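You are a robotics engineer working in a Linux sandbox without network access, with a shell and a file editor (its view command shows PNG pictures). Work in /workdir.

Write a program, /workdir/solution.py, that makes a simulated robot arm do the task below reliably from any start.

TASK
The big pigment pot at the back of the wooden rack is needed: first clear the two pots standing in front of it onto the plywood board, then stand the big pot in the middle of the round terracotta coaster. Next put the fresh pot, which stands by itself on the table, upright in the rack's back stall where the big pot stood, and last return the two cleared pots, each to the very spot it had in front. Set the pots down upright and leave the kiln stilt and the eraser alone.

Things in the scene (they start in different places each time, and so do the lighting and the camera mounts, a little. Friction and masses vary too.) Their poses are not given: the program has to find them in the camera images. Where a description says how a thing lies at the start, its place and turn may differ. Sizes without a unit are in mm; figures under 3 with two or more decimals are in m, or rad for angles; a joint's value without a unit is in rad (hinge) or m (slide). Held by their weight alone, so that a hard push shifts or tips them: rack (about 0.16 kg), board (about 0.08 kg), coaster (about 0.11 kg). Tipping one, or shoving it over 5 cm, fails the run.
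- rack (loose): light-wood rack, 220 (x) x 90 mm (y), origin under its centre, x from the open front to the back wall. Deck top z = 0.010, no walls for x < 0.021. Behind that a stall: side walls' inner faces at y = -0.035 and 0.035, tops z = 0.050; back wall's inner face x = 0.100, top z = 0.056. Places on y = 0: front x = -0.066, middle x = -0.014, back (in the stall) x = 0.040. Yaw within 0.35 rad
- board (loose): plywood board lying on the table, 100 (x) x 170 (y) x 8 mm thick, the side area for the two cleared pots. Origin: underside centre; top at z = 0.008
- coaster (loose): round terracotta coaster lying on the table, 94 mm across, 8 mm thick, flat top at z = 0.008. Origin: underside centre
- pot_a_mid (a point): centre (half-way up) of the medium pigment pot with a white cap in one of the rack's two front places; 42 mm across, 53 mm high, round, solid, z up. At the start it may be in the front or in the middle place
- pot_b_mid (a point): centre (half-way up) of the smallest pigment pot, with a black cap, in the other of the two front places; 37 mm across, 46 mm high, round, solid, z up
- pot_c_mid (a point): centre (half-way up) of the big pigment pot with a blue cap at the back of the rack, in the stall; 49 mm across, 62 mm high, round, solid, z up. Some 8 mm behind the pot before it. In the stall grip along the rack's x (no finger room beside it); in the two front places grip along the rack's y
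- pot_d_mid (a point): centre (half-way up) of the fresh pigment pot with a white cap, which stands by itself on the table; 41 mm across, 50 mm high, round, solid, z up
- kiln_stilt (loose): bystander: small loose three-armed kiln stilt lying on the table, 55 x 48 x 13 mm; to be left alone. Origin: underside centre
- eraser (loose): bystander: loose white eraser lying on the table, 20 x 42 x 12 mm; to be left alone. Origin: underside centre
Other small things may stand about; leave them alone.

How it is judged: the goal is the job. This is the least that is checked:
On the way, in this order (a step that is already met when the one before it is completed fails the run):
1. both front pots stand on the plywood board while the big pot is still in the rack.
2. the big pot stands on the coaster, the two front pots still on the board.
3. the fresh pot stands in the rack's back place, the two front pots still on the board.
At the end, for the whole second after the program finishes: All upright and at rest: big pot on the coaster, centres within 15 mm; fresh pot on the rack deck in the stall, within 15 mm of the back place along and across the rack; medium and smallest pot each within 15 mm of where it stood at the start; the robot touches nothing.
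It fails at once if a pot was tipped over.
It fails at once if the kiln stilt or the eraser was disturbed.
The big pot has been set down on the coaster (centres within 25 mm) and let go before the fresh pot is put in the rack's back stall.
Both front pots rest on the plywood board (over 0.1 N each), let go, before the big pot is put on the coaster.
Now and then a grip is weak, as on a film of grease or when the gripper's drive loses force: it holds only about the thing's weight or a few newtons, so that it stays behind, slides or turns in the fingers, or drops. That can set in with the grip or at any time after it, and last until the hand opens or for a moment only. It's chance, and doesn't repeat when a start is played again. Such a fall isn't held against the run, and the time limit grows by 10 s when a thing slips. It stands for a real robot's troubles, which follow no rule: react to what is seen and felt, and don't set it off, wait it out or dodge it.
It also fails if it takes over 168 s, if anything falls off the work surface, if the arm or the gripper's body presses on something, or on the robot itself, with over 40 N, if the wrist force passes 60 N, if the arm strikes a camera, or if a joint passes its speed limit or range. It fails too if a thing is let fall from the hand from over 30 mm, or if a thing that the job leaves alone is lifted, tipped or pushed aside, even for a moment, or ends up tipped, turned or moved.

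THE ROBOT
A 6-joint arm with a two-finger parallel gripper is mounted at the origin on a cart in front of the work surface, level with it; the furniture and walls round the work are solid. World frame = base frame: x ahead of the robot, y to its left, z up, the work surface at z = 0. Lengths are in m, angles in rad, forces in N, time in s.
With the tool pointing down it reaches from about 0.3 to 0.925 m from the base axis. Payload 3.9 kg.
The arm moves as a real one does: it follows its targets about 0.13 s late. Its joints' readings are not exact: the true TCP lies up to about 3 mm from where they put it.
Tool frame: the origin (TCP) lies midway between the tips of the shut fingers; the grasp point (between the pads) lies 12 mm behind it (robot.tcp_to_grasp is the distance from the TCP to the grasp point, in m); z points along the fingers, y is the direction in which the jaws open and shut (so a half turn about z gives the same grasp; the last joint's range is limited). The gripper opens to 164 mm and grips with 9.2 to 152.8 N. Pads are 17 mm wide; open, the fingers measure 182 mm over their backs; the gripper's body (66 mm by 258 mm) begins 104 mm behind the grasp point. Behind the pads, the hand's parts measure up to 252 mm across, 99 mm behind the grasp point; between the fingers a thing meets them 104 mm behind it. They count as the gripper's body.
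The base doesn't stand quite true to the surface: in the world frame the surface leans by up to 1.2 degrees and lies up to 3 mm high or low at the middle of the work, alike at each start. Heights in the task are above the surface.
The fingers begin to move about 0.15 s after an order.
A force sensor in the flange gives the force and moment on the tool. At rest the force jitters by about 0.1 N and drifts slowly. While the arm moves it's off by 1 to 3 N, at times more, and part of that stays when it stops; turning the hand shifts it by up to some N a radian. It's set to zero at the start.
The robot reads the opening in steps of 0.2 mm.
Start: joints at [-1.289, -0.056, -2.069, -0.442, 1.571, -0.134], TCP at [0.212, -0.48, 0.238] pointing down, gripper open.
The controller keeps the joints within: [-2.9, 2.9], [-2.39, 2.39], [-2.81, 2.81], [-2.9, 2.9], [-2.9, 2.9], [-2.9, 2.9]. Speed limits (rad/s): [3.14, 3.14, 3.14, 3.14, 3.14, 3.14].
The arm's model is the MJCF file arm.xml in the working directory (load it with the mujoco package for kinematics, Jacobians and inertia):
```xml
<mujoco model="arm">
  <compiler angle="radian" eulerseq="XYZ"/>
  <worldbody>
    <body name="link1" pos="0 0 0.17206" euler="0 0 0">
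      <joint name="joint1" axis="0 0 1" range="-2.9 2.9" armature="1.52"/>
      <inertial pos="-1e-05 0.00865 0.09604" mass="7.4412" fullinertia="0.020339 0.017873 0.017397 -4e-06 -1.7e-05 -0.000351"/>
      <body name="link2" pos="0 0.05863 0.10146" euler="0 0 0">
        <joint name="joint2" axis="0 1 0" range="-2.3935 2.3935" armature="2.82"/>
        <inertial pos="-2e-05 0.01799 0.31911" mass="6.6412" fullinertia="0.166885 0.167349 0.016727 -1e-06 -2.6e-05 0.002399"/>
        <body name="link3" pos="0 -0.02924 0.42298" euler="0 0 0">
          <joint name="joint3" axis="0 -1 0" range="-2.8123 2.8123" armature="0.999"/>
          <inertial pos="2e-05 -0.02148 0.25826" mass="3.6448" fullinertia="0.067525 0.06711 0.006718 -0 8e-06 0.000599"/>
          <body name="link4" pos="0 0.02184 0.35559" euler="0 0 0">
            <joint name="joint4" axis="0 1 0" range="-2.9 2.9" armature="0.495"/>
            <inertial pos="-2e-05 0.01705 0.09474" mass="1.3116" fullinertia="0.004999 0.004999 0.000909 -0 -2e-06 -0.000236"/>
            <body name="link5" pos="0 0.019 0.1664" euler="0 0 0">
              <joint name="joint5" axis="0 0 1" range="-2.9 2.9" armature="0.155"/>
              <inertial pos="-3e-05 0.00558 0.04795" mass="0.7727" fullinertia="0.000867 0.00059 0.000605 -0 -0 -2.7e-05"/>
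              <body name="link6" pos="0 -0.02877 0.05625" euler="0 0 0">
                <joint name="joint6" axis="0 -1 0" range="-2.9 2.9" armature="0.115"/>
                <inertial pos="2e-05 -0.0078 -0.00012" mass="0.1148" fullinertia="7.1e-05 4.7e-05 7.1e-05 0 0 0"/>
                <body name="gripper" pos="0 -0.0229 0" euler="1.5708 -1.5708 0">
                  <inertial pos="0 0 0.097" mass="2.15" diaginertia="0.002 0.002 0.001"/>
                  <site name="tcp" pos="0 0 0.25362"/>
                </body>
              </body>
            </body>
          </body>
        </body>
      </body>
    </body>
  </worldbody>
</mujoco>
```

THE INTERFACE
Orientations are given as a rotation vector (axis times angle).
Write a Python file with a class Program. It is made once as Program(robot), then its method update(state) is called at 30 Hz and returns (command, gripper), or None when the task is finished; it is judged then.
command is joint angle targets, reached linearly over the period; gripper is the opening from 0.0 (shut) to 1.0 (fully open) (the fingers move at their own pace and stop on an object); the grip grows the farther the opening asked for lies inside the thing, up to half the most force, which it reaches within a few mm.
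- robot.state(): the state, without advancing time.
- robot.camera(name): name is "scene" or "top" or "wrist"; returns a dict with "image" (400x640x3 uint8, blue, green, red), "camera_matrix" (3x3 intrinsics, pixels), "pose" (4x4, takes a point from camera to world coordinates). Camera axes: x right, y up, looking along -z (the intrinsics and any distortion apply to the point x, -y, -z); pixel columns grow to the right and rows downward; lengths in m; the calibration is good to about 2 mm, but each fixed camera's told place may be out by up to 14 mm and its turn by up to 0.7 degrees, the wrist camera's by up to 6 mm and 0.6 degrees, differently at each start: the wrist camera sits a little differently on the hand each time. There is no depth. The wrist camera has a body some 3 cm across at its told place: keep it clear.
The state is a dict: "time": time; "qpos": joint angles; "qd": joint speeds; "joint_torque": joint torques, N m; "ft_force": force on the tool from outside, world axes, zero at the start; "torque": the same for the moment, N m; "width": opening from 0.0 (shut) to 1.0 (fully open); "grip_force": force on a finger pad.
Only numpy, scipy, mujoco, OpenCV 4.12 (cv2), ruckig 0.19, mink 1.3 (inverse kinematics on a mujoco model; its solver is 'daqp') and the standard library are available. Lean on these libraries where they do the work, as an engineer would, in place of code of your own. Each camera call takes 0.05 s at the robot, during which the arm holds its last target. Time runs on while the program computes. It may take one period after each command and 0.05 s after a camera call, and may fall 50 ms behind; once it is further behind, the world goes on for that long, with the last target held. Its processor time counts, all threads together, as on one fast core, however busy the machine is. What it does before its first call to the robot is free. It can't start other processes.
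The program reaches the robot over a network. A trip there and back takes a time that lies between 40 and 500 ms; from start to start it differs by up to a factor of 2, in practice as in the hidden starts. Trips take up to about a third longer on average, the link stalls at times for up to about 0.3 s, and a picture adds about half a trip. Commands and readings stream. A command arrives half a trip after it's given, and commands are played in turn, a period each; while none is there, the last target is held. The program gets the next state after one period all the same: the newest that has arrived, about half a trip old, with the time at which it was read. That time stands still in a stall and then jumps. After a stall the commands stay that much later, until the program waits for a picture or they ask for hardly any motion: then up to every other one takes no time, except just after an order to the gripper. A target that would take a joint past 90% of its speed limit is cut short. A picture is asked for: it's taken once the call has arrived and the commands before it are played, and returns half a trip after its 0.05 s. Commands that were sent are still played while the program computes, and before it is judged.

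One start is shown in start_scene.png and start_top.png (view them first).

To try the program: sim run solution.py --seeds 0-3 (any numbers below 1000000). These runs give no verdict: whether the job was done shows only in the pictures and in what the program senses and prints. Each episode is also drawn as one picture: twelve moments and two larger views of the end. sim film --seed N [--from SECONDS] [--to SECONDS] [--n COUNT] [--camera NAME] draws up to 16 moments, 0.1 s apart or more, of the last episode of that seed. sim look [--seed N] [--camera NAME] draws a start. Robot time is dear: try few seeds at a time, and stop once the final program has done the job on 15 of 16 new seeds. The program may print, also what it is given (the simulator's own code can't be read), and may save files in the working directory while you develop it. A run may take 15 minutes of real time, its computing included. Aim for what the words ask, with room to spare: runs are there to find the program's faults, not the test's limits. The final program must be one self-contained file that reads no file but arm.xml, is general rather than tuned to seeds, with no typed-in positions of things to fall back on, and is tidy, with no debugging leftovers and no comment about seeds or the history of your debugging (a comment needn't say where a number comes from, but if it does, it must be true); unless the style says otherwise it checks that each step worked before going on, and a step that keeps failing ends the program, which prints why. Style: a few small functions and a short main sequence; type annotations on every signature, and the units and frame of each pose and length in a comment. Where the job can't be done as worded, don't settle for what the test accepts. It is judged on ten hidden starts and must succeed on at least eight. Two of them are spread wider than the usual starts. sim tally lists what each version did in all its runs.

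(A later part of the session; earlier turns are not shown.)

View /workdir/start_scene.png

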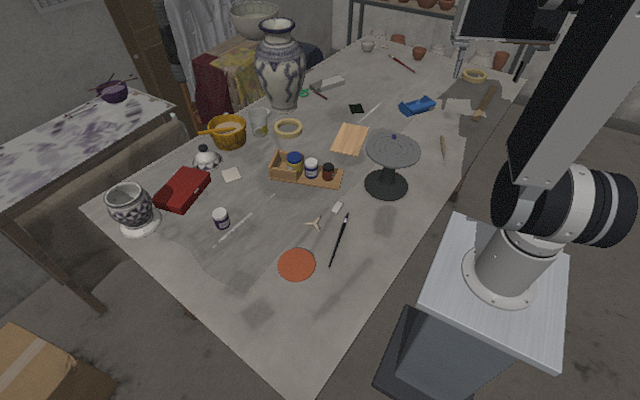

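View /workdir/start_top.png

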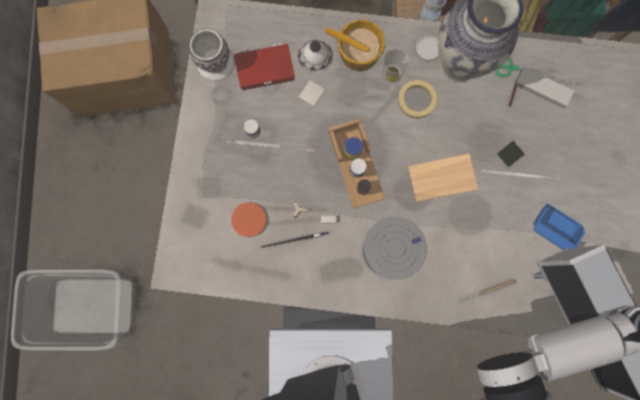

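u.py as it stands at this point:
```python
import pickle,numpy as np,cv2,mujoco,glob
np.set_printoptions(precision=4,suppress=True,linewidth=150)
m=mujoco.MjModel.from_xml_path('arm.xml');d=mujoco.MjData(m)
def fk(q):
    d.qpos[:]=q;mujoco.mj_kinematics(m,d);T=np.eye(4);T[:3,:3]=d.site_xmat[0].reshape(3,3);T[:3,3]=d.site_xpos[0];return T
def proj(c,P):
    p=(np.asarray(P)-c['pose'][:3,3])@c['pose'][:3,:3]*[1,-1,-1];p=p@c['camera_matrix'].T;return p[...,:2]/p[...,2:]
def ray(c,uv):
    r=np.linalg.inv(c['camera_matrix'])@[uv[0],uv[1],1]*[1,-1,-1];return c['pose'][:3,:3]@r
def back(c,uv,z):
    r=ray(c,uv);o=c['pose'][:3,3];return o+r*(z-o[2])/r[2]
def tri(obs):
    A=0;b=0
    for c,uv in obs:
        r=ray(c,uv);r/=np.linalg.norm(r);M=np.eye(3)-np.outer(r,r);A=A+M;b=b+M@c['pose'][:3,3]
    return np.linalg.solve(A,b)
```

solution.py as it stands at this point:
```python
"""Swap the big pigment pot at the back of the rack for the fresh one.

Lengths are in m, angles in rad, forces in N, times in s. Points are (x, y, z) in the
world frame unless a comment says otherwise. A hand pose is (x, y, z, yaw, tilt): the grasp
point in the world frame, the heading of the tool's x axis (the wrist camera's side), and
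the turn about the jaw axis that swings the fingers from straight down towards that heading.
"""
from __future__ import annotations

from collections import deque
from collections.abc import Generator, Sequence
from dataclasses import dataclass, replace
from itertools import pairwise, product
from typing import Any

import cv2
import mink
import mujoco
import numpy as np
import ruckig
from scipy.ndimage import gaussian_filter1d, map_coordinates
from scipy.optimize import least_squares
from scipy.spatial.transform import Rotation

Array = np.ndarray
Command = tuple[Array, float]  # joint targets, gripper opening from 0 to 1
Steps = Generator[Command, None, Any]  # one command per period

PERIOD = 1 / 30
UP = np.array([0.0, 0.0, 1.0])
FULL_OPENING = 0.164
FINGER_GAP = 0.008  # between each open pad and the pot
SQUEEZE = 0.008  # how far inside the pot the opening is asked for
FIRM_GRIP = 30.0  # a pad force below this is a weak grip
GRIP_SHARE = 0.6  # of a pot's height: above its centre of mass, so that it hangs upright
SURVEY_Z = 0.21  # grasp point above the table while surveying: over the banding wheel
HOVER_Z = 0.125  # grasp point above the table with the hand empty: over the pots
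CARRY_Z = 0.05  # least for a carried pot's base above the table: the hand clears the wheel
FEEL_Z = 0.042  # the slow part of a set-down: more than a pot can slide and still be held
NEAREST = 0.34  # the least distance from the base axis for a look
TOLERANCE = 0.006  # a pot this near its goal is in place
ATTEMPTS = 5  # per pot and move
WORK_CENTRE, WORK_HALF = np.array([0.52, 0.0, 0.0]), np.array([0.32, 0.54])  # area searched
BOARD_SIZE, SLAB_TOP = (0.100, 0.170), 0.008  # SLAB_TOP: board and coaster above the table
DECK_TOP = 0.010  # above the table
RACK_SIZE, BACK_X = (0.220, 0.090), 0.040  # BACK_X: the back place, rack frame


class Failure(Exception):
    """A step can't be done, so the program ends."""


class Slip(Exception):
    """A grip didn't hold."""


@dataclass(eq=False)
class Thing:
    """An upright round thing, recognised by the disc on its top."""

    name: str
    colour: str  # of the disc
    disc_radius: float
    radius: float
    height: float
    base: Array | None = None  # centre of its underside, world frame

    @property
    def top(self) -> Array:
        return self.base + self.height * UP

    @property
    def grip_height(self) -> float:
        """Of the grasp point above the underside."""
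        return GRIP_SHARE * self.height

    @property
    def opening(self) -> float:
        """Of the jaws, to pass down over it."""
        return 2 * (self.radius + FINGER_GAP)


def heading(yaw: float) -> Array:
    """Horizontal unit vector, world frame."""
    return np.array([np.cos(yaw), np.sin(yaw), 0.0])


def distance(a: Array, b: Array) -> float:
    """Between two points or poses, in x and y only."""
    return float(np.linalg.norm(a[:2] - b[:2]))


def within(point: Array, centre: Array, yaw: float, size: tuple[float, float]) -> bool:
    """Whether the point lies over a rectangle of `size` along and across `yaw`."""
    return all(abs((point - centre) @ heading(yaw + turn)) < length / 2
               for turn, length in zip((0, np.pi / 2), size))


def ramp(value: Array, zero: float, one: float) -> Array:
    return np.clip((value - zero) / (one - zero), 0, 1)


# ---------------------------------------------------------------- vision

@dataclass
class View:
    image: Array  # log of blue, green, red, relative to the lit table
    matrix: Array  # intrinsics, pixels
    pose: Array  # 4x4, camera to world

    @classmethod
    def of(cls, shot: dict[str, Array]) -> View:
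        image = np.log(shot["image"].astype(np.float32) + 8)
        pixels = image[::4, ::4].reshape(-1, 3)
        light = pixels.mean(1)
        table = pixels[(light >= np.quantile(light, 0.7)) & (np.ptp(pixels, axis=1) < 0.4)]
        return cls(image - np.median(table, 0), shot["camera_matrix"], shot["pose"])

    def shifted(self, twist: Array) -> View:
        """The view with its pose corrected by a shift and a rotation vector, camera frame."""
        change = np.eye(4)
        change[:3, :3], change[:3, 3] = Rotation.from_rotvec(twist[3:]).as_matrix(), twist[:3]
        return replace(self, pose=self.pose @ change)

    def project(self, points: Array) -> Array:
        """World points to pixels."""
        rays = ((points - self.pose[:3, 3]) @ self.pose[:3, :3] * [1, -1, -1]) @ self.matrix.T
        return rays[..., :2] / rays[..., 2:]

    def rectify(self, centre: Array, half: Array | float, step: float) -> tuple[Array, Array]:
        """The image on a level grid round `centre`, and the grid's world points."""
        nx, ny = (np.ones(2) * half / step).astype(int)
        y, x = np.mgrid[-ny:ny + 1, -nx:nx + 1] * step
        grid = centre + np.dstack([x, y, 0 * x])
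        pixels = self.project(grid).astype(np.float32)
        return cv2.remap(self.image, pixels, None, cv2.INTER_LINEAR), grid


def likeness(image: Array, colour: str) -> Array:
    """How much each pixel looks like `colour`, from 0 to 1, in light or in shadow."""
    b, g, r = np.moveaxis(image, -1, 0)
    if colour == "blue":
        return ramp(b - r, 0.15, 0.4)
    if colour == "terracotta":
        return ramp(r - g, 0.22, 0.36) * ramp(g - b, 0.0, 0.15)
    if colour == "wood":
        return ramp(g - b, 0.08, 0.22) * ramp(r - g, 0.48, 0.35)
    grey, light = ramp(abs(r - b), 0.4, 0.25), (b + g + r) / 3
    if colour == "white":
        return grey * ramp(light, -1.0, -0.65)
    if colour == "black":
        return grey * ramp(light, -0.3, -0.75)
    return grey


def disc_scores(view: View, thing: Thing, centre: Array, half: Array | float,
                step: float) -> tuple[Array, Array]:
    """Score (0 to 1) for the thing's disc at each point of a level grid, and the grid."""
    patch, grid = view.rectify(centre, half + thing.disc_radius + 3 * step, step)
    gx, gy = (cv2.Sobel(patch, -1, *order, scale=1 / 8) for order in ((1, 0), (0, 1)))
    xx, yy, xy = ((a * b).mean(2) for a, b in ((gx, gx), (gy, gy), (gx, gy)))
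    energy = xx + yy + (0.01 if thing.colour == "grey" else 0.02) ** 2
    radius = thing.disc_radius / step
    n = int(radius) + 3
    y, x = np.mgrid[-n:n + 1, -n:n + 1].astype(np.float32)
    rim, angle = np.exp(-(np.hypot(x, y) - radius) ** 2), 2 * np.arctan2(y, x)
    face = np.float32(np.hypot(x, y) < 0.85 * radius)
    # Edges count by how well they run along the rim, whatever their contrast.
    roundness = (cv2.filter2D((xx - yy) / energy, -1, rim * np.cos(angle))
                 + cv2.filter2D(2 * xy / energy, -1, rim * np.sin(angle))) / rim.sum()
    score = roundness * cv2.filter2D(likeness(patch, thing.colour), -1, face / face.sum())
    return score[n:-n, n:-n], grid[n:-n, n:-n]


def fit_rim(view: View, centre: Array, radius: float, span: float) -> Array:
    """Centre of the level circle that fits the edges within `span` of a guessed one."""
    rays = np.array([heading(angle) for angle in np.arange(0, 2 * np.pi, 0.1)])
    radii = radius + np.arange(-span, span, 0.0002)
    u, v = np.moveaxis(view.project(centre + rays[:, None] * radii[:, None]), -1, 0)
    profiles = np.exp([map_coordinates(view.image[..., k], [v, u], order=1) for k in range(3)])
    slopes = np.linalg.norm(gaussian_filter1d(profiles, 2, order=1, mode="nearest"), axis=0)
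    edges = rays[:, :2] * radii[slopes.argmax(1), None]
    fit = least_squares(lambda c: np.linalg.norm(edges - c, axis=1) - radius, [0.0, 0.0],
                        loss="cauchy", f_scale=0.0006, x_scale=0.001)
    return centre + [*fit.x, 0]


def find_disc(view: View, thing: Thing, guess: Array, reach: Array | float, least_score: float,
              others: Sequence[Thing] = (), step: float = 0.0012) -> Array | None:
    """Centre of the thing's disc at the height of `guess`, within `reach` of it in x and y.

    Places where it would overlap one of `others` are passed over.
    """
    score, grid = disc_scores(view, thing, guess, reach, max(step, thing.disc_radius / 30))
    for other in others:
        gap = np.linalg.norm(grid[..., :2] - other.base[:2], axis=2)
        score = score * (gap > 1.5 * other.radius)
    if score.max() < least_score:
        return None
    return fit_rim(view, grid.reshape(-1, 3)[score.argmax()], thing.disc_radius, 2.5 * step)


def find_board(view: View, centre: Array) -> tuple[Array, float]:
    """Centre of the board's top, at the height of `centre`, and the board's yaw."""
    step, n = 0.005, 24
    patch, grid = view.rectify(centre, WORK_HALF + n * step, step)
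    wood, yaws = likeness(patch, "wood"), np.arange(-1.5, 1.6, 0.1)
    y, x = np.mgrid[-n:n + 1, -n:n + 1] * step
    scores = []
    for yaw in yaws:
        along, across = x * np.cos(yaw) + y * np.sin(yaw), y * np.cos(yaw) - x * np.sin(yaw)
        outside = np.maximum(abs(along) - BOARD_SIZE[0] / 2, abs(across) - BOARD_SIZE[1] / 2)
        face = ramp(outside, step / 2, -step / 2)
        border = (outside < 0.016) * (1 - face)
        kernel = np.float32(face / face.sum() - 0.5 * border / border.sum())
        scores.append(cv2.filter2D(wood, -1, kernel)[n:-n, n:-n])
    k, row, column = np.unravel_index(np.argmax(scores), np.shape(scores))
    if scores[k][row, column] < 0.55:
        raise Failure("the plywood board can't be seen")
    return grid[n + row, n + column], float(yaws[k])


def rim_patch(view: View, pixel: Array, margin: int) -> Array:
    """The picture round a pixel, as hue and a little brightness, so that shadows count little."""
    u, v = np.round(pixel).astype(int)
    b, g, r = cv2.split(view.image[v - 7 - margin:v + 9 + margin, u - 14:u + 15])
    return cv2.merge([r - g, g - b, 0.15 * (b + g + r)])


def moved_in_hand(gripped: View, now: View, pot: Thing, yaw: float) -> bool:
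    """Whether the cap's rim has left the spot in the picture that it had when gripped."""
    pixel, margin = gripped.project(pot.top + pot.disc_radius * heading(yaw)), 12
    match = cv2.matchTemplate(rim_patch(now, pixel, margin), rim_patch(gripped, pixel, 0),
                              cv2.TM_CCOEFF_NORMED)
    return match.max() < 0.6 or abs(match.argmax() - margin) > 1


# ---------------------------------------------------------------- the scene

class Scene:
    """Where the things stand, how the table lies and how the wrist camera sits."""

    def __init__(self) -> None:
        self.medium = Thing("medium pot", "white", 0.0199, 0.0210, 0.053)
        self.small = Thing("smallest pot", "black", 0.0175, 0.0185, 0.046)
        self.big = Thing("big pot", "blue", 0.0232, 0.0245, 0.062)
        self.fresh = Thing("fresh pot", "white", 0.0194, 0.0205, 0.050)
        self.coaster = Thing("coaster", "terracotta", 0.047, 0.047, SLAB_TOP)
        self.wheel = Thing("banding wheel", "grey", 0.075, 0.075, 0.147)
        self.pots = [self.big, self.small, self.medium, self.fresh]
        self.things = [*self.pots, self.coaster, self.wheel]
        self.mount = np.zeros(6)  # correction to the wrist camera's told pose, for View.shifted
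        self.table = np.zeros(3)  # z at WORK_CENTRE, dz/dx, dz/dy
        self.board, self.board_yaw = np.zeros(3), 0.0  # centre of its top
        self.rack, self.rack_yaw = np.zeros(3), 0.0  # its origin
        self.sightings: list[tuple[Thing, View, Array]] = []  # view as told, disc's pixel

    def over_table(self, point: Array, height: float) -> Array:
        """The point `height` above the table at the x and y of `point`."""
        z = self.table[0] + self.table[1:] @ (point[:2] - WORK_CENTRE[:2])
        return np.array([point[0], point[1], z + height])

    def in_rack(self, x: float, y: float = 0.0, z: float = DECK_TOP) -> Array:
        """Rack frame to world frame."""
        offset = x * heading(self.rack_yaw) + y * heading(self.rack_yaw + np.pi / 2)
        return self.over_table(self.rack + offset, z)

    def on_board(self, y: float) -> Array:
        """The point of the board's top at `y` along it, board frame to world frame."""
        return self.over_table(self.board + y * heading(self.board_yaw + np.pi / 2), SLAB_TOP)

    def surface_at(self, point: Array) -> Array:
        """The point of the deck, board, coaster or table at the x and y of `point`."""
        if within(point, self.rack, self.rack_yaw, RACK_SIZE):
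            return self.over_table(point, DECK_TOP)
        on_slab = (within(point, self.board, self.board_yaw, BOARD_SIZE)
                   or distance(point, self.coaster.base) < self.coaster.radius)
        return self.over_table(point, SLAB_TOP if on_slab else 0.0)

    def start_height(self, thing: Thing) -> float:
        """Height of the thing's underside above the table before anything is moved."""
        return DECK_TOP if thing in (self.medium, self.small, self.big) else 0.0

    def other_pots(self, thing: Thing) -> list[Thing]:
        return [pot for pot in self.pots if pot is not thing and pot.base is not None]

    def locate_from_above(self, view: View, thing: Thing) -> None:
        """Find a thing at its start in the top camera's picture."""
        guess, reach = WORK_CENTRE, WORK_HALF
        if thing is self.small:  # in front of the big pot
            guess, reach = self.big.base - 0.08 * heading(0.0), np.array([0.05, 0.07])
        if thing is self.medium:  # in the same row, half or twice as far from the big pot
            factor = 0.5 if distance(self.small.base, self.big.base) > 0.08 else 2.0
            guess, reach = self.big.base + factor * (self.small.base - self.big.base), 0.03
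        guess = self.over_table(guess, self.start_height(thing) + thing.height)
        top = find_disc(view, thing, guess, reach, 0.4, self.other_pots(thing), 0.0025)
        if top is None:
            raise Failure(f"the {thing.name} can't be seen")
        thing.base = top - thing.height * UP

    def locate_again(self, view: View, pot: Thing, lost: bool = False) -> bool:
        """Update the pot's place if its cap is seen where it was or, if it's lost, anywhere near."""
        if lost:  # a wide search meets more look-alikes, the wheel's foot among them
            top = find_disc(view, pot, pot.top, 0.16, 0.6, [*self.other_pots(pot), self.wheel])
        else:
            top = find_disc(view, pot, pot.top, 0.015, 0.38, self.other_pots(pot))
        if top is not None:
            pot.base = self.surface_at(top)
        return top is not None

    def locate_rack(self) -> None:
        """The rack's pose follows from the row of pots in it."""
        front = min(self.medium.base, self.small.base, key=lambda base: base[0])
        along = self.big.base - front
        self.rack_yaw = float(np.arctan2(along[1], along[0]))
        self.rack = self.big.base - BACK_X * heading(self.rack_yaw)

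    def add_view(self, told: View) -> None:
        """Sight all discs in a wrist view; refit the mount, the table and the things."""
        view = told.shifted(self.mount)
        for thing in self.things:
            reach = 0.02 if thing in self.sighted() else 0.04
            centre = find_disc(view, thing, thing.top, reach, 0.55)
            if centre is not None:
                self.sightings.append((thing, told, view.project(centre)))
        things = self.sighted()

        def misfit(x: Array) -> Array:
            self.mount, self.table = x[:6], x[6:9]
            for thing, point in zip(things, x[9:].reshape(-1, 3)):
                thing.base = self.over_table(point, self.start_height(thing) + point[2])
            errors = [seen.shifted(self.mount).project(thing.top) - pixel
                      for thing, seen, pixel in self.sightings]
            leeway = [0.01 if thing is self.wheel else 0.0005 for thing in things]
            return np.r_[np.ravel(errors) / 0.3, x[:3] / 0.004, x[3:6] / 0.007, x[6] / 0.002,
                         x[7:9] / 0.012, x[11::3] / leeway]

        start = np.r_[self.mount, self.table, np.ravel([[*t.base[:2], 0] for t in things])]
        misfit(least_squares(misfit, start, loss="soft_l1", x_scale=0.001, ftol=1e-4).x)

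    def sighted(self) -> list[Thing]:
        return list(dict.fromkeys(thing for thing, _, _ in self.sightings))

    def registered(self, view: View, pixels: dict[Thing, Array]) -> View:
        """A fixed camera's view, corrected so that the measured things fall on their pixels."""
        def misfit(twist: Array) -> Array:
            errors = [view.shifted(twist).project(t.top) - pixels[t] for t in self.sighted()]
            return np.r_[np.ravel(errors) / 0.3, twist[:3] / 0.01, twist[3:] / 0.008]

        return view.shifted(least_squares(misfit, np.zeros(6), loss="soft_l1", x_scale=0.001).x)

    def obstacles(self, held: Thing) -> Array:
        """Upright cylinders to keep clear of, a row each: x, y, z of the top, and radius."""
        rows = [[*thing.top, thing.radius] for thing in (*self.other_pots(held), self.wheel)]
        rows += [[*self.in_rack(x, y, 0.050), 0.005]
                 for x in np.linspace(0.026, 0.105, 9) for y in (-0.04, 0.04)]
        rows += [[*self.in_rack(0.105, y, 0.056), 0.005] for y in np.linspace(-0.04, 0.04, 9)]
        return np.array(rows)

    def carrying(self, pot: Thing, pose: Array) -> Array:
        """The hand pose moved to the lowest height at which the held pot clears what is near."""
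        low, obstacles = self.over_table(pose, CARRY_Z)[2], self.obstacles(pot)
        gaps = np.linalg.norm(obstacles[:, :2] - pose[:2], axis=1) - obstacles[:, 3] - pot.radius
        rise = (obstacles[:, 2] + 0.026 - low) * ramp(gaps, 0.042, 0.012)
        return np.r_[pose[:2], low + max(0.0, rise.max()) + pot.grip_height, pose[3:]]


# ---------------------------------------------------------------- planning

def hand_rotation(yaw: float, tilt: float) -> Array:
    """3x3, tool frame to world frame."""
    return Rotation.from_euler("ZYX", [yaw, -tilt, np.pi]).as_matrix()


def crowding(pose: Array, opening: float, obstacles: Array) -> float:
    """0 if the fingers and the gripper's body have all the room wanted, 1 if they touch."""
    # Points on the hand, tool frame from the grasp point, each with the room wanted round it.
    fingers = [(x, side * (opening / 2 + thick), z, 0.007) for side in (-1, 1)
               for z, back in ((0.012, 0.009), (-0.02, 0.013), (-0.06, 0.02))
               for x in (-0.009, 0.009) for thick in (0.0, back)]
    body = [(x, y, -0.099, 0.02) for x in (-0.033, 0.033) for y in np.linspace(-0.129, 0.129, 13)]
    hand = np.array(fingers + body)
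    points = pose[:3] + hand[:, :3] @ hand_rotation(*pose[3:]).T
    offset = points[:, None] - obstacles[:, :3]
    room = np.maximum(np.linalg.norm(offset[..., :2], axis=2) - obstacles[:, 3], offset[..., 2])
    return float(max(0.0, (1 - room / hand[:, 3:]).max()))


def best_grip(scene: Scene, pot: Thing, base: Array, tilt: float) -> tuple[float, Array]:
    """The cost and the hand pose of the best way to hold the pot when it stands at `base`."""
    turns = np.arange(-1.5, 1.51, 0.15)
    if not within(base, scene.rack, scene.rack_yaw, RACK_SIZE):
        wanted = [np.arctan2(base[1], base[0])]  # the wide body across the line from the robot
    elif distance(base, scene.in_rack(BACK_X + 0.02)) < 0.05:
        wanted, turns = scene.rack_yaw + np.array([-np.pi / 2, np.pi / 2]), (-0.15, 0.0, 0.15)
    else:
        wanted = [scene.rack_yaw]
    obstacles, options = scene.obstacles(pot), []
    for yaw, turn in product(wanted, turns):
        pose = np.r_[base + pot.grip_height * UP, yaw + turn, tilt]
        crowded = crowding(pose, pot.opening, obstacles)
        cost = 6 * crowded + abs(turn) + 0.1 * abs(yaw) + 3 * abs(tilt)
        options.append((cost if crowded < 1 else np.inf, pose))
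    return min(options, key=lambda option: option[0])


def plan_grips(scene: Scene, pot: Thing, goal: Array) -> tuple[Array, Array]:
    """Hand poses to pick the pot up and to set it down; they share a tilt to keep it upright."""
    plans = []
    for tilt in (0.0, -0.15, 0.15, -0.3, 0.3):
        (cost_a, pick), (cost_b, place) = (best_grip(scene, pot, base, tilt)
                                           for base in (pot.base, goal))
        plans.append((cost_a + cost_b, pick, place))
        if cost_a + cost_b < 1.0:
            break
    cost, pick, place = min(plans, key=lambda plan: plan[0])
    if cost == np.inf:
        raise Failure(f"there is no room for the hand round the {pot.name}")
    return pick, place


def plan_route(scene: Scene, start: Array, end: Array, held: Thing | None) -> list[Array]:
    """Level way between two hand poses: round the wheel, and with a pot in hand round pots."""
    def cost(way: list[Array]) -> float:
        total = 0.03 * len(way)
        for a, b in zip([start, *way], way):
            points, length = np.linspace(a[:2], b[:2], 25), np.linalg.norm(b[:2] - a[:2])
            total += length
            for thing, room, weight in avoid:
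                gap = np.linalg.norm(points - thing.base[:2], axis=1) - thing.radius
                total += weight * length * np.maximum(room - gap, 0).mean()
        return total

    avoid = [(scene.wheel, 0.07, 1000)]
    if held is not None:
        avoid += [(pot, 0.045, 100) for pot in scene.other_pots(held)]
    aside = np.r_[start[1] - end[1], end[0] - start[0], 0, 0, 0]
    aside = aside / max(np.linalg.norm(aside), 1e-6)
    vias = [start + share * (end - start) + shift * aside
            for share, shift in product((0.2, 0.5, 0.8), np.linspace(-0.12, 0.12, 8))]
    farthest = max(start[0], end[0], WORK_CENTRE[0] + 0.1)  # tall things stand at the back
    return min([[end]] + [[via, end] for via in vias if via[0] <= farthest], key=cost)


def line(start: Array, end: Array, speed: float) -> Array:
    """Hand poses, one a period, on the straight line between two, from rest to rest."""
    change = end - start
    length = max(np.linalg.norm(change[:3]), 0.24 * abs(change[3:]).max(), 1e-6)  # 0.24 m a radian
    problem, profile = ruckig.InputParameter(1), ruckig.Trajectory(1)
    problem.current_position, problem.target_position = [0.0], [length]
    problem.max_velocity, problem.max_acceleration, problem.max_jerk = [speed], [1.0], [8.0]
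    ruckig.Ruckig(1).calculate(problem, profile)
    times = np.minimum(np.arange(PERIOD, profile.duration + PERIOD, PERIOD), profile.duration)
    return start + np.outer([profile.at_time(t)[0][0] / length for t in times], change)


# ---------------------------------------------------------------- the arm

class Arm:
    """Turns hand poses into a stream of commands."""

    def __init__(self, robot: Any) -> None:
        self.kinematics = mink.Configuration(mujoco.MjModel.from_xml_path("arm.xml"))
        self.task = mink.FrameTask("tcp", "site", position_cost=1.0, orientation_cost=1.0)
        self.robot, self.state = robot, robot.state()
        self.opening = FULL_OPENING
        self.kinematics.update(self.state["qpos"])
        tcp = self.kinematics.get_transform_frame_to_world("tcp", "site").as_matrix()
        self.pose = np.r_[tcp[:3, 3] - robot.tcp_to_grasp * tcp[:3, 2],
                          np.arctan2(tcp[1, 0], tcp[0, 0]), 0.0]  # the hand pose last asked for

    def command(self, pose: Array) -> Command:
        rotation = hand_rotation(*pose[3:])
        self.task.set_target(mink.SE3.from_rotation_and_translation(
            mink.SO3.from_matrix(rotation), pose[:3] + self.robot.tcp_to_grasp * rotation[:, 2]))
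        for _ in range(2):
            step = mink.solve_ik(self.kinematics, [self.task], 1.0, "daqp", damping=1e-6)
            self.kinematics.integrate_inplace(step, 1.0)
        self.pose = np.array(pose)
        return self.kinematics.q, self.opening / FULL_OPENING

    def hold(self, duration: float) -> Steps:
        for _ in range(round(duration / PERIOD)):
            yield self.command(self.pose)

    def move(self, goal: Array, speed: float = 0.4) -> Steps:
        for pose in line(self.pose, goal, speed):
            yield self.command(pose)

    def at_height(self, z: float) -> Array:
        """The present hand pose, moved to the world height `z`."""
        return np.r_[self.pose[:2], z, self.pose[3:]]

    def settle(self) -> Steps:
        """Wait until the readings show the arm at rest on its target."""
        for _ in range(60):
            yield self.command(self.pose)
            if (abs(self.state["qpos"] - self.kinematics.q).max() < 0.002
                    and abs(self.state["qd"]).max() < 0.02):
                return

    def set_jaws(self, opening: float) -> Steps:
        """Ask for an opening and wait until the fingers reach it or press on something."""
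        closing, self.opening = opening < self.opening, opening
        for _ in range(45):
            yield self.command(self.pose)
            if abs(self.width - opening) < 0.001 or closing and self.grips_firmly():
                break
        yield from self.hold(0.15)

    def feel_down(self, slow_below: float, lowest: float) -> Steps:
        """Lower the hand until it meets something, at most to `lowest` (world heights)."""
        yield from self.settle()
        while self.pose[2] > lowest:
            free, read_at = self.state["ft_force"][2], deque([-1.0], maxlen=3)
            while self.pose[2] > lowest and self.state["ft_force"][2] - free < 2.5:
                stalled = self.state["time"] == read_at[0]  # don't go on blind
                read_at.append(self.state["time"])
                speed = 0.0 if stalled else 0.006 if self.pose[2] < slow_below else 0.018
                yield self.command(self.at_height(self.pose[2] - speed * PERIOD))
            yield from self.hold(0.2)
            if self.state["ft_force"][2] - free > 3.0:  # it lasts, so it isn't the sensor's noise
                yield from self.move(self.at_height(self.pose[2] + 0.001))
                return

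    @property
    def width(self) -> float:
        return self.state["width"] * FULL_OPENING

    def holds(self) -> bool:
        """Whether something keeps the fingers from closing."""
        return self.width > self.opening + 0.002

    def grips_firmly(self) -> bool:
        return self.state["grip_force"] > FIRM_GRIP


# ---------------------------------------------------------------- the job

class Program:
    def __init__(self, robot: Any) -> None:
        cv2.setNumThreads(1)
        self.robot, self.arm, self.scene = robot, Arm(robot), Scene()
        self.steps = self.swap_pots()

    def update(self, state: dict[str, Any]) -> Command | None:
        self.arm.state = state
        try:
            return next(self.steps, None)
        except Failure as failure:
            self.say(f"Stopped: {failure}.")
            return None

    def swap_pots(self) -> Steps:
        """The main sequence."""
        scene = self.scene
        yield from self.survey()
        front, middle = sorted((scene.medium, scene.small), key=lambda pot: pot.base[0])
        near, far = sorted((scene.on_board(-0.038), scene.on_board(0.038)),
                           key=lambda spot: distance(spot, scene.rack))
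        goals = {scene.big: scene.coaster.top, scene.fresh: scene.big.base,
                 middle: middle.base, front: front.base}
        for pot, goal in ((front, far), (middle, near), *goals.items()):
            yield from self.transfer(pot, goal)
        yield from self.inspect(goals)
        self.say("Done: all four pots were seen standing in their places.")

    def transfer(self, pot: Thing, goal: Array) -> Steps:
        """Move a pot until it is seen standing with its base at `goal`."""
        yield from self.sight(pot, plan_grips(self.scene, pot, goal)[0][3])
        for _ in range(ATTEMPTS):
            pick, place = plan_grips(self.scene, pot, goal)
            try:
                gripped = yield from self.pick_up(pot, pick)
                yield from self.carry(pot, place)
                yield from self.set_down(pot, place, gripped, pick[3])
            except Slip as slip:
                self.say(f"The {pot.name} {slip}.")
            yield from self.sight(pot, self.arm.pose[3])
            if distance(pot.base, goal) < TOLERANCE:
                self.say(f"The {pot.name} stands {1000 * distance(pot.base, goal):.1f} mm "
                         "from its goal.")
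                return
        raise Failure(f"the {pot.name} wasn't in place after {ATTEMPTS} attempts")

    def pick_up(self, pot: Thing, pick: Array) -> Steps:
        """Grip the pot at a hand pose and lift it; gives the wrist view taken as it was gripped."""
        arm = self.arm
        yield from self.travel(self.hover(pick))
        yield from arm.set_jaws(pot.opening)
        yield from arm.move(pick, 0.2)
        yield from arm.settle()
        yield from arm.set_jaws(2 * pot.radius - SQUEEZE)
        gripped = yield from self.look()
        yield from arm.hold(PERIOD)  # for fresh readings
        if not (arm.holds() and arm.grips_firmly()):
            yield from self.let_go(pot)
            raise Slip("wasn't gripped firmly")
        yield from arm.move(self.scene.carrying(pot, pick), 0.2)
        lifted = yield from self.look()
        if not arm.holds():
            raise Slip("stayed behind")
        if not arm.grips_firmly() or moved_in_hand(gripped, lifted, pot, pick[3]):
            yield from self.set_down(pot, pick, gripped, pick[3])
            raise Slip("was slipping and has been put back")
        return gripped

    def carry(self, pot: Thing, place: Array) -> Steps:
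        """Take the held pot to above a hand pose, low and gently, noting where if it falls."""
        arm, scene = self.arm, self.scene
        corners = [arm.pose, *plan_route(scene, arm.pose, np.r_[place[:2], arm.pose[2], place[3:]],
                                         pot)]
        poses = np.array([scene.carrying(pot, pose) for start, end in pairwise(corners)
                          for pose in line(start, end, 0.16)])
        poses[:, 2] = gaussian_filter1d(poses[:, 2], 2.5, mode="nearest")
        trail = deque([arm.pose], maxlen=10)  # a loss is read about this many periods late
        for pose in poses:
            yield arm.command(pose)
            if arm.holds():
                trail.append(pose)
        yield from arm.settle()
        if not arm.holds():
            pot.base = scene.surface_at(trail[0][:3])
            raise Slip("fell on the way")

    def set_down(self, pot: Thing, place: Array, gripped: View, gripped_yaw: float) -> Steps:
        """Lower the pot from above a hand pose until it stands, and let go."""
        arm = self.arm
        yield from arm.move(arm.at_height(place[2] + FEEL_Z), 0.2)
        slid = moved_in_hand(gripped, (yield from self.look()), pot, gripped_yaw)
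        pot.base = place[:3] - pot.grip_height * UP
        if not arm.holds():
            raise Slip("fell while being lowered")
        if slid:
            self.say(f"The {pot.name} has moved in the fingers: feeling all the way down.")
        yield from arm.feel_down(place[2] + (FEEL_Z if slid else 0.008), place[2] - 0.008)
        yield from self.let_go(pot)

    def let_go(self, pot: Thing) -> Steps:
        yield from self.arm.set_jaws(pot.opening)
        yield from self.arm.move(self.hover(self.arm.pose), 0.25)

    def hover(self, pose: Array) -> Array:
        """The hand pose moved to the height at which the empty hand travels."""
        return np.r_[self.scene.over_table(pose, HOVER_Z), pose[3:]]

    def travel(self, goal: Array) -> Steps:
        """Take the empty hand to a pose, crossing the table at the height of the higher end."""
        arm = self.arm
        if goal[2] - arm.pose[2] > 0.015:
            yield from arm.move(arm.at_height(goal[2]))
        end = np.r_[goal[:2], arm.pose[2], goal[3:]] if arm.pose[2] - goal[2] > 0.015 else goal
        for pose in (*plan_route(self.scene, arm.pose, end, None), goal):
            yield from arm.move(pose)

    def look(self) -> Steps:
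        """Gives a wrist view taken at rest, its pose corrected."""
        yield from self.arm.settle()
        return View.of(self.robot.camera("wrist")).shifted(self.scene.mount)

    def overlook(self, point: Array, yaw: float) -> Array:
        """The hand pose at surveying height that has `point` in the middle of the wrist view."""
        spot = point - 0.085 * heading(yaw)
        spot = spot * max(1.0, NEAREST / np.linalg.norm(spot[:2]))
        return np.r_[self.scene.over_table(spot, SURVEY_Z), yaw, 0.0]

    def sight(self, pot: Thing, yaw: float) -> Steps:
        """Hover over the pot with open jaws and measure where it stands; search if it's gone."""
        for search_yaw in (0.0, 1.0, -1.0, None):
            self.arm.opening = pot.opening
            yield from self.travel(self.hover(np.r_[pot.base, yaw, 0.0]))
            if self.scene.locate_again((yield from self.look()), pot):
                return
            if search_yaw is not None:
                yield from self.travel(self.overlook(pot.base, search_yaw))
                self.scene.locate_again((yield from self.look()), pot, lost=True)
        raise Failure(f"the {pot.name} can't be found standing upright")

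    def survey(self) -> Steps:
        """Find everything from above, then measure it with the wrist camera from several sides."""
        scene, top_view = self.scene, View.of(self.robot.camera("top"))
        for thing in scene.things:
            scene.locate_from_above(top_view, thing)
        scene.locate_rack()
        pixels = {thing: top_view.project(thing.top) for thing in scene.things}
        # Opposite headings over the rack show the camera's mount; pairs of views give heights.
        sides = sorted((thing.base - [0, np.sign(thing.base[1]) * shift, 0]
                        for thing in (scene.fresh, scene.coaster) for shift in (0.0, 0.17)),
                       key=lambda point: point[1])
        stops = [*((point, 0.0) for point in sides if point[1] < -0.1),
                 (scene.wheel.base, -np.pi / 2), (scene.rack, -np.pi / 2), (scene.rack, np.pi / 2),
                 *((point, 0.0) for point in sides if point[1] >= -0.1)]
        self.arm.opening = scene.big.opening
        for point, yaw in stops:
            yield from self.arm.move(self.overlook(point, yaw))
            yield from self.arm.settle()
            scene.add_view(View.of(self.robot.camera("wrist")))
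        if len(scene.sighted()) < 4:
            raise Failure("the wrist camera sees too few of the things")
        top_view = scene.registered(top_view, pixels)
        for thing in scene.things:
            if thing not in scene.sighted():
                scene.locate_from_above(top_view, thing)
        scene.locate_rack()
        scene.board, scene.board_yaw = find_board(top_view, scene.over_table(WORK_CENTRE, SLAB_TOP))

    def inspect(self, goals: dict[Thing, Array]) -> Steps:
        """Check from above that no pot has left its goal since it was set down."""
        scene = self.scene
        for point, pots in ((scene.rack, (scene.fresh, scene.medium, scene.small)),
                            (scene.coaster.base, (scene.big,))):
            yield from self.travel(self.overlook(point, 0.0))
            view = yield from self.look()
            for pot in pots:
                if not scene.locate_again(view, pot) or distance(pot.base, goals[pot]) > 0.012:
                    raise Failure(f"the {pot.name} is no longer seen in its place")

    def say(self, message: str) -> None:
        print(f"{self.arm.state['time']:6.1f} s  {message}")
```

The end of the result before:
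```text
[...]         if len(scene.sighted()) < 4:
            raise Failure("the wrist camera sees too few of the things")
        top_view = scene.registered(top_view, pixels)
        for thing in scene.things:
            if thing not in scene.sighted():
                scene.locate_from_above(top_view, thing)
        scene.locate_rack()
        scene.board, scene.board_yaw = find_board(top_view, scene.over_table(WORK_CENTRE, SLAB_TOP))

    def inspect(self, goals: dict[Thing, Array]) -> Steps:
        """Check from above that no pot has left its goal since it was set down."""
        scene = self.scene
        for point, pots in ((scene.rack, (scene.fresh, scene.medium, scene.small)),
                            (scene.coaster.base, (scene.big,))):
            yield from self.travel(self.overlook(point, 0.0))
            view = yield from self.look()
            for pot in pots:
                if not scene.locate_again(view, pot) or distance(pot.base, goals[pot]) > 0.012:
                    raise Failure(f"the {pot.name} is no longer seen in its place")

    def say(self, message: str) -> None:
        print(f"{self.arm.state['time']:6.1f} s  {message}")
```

```bash
cd /workdir; python -c "
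from u import *
o=[]
for f in ('r_1799221615602','r_1799221617875'):
  sh=pickle.load(open('data/'+f+'.pkl','rb'))['shots']
  o.append(np.hstack([sh[k][2]['image'][:260] for k in (22,24,26)]))
  o.append(np.hstack([sh[k][2]['image'][:260] for k in (9,11,16)]))
cv2.imwrite('m.png',np.vstack(o))
"
```

View /workdir/m.png

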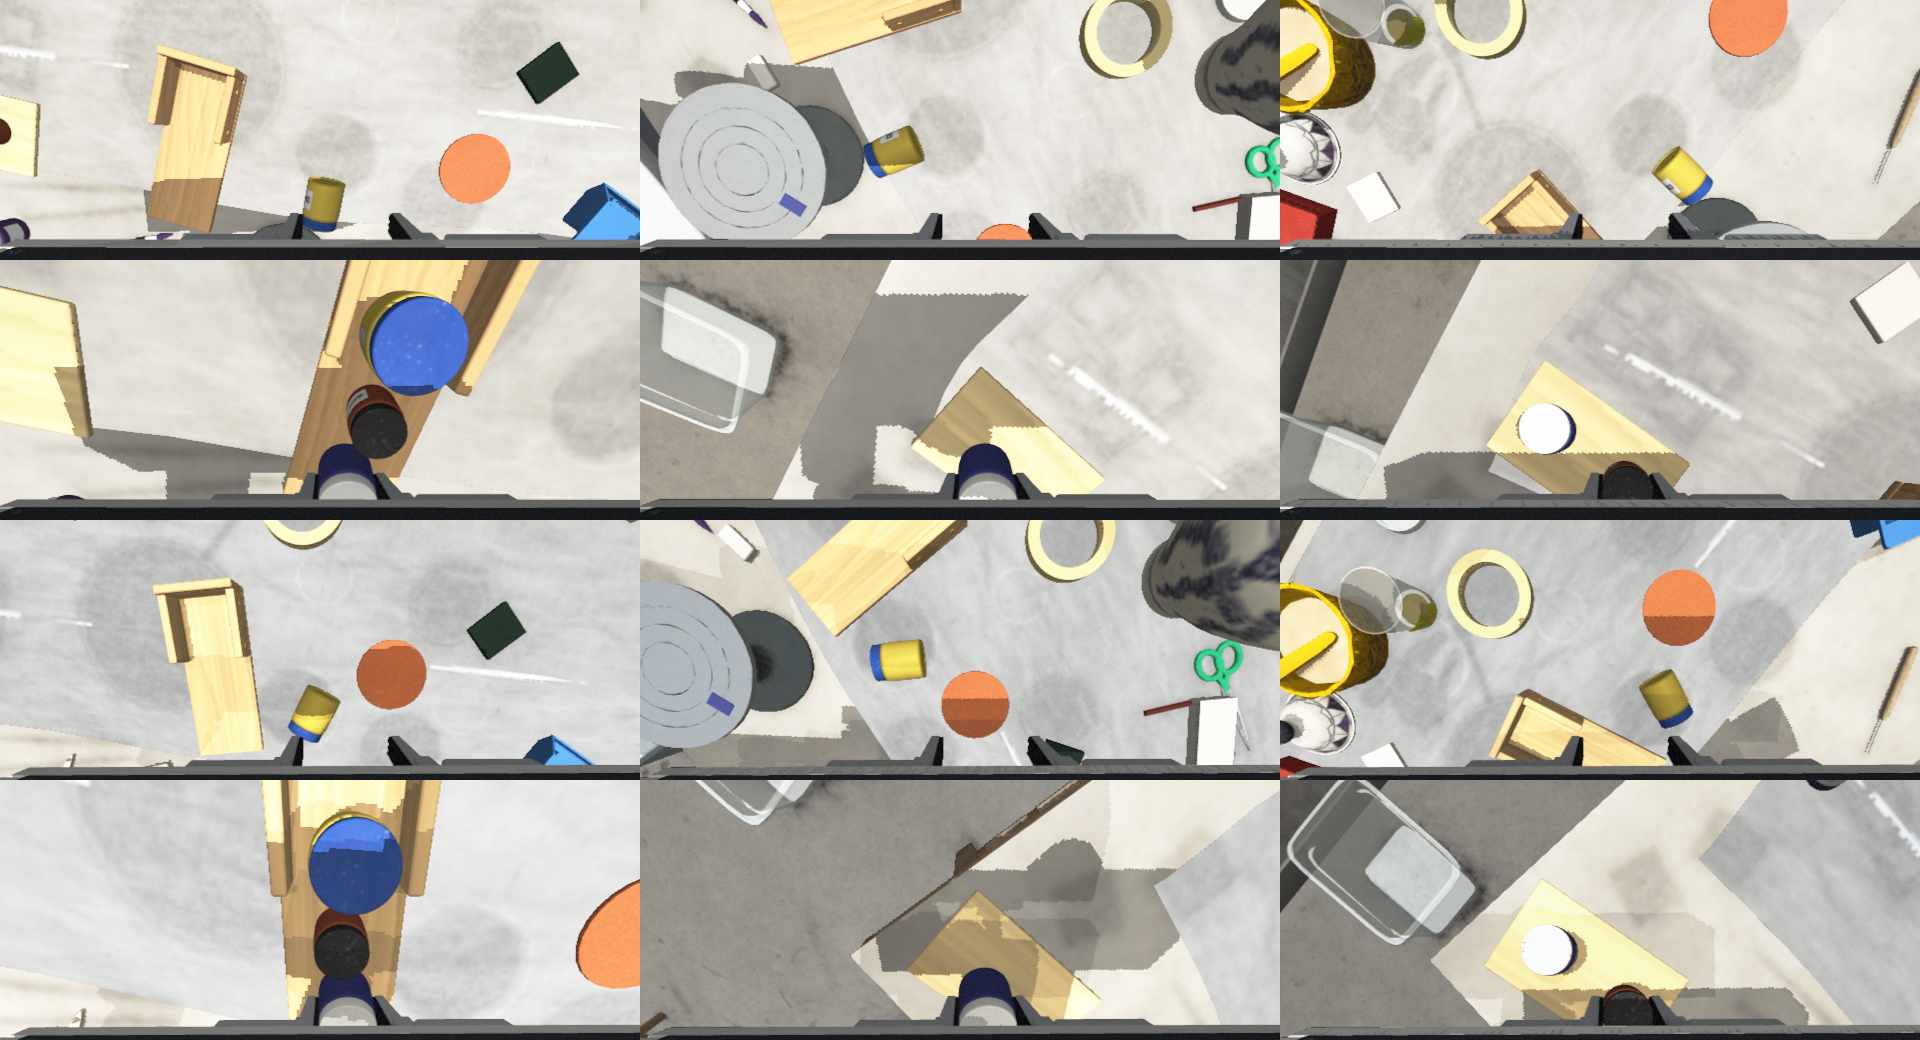

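```bash
cd /workdir; python - <<'E'
s=open('solution.py').read()
def rep(a,b):
    global s
    assert s.count(a)==1,(a,s.count(a))
    s=s.replace(a,b)
def between(a,b,new):
    global s
    i=s.index(a);j=s.index(b,i) if b else len(s)
    s=s[:i]+new+s[j:]
between("def plan_route","    aside = np.r_",'''def gaps_along(start: Array, end: Array, thing: Thing) -> Array:
    """Level distances to the thing's side from points on the line between two hand poses."""
    points = np.linspace(start[:2], end[:2], 25)
    return np.linalg.norm(points - thing.base[:2], axis=1) - thing.radius


def plan_route(scene: Scene, pot: Thing, start: Array, end: Array) -> list[Array]:
    """Corners (hand poses) of a way to carry the pot: round the wheel and the other pots."""
    # Each thing to avoid, with the room wanted and what it costs to fall short of it.
    avoid = [(scene.wheel, 0.07, 1000), *((other, 0.045, 100) for other in scene.other_pots(pot))]

    def cost(corners: list[Array]) -> float:
        total = 0.03 * len(corners)
        for a, b in pairwise(corners):
            total += distance(a, b) * (1 + sum(
                weight * np.maximum(room - gaps_along(a, b, thing), 0).mean()
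                for thing, room, weight in avoid))
        return total

''')
rep("    return min([[end]] + [[via, end] for via in vias if via[0] <= farthest], key=cost)",
    "    return min([[start, end], *([start, via, end] for via in vias if via[0] <= farthest)], key=cost)")
rep('''[arm.pose, *plan_route(scene, arm.pose, np.r_[place[:2], arm.pose[2], place[3:]],
                                         pot)]''',"plan_route(scene, pot, arm.pose, np.r_[place[:2], arm.pose[2], place[3:]])")
between("    def travel(","    def look(",'''    def travel(self, goal: Array) -> Steps:
        """Take the empty hand to a pose: up, across and down, over the wheel if it's in the way."""
        arm = self.arm
        gaps, z = gaps_along(arm.pose, goal, self.scene.wheel), max(arm.pose[2], goal[2])
        if gaps.min() < 0.065 and distance(arm.pose, goal) > 0.015:
            z = self.scene.over_table(self.scene.wheel.base, SURVEY_Z)[2]
        if z - arm.pose[2] > 0.015:
            yield from arm.move(arm.at_height(z))
        if z - goal[2] > 0.015:
            yield from arm.move(np.r_[goal[:2], z, goal[3:]])
        yield from arm.move(goal)

''')
rep('''        self.medium = Thing(''','''        # The caps' radii and the size of the banding wheel were measured in camera pictures.
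        self.medium = Thing(''')
rep('"""Take the held pot to above a hand pose, low and gently, noting where if it falls."""','"""Take the held pot to above a hand pose, low and gently; if it falls, note where."""')
rep("    length = max(np.linalg.norm(change[:3]), 0.24 * abs(change[3:]).max(), 1e-6)  # 0.24 m a radian\n","    turning = 0.24 * abs(change[3:]).max()  # a radian counts as 0.24 m\n    length = max(np.linalg.norm(change[:3]), turning, 1e-6)\n")
rep('''"""Update the pot's place if its cap is seen where it was or, if it's lost, anywhere near."""''','''"""Update the pot's place if its cap is seen where it was or, if lost, anywhere near."""''')
rep('''        """Wait until the readings show''','''        """Wait until the readings show''')
rep('''    def move(self, goal: Array, speed: float = 0.4) -> Steps:
''','''    def move(self, goal: Array, speed: float = 0.4) -> Steps:
        """Straight to a hand pose, at up to `speed` in m/s."""
''')
rep('''    def command(self, pose: Array) -> Command:
''','''    def command(self, pose: Array) -> Command:
        """The command for a hand pose near the last one."""
''')
rep("FULL_OPENING = 0.164\n","FULL_OPENING = 0.164  # between the pads\n")
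rep('''    disc_radius: float
    radius: float
    height: float
''','''    disc_radius: float  # m
    radius: float  # m, of its body
    height: float  # m
''')
open('solution.py','w').write(s)
E
awk 'length>100' solution.py; wc -l solution.py
cat > t6.py <<'E'
from u import *
import solution as S
# wide search on recorded survey views: present pot with a wrong belief, and absent pot
hit=n=fp=m_=0
for f in sorted(glob.glob('data/r_*'))[-10:]:
    L=pickle.load(open(f,'rb'));sh=L['shots'];sc=S.Scene();tv=S.View.of(sh[0][2])
    for t in sc.things: sc.locate_from_above(tv,t)
    for k in range(1,8): sc.add_view(S.View.of(sh[k][2]))
    sc.locate_rack()
    for t,v,px in sc.sightings:
        if t in sc.pots and abs(px[0]-330)<130 and 40<px[1]<190:
            b=t.base;t.base=b+[.07,-.06,0];ok=sc.locate_again(v.shifted(sc.mount),t,lost=True);n+=1;hit+=ok and S.distance(t.base,b)<.004
            if not(ok and S.distance(t.base,b)<.004): print('miss',t.name,ok,S.distance(t.base,b))
            t.base=b
    for k in (1,3,4,7):
        v=S.View.of(sh[k][2]).shifted(sc.mount)
        for t in sc.pots:
            b=t.base;t.base=np.r_[v.pose[:2,3],0];ok=sc.locate_again(v,t,lost=True);m_+=1
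            if ok and S.distance(t.base,b)>.01: fp+=1;print('false',t.name,t.base)
            t.base=b
print(hit,n,fp,m_)
# planner on random, wider layouts
rng=np.random.default_rng(0);worst=[];fail=0
class R:
    tcp_to_grasp=.0115
    def state(s): return {'qpos':np.array([-1.289,-.056,-2.069,-.442,1.571,-.134])}
for it in range(150):
    sc=S.Scene();sc.wheel.base=np.array([.356,-.153,0])
    while 1:
        sc.rack=np.array([rng.uniform(.5,.72),rng.uniform(-.16,.14),0]);sc.rack_yaw=rng.uniform(-.5,.5)
        if S.distance(sc.in_rack(-.11),sc.wheel.base)>.085 and S.distance(sc.in_rack(-.11,-.045),sc.wheel.base)>.075:break
    sc.big.base=sc.in_rack(.04);sc.small.base=sc.in_rack(-.066);sc.medium.base=sc.in_rack(-.014);P=[]
    for r in(.1,.05,.03):
        while 1:
            p=np.array([rng.uniform(.32,.73),rng.uniform(-.43,.42),0])
            if S.distance(p,sc.wheel.base)>.09+r and not S.within(p,sc.rack,sc.rack_yaw,(.24+2*r,.11+2*r)) and all(S.distance(p,q)>r+s+.02 for q,s in P) and np.linalg.norm(p)>.38:break
        P.append((p,r))
    sc.board=P[0][0];sc.coaster.base=P[1][0];sc.fresh.base=P[2][0];h={p:p.base for p in sc.pots}
    for p,g in ((sc.small,sc.on_board(.038)),(sc.medium,sc.on_board(-.038)),(sc.big,sc.coaster.top),(sc.fresh,h[sc.big]),(sc.medium,h[sc.medium]),(sc.small,h[sc.small])):
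        try:a,b=S.plan_grips(sc,p,g)
        except S.Failure as e: fail+=1;print(e,p.base,g);break
        a=sc.carrying(p,a);c=S.plan_route(sc,p,a,np.r_[b[:2],a[2],b[3:]])
        ps=np.array([sc.carrying(p,x) for s,e in S.pairwise(c) for x in S.line(s,e,.16)]);ps[:,2]=S.gaussian_filter1d(ps[:,2],2.5,mode='nearest')
        ob=sc.obstacles(p);gap=np.linalg.norm(ps[:,None,:2]-ob[:,:2],axis=2)-ob[:,3]-p.radius;room=np.maximum(gap,ps[:,None,2]-p.grip_height-ob[:,2])
        worst.append((room.min(),max(S.crowding(x,2*p.radius,ob) for x in ps[::4]),abs(np.diff(ps[:,2],2)).max()*900,np.linalg.norm(ps[:,:2],axis=1).min(),abs(a[4])));p.base=g
w=np.array(worst);print(fail,w.min(0),w.max(0),np.quantile(w,.95,0))
E
OMP_NUM_THREADS=1 python t6.py
```

```text
729 solution.py
102 102 0 160
0 [0.016  0.     0.1706 0.3738 0.    ] [0.0215 0.     1.4215 0.7388 0.    ] [0.02   0.     0.8891 0.6642 0.    ]
```

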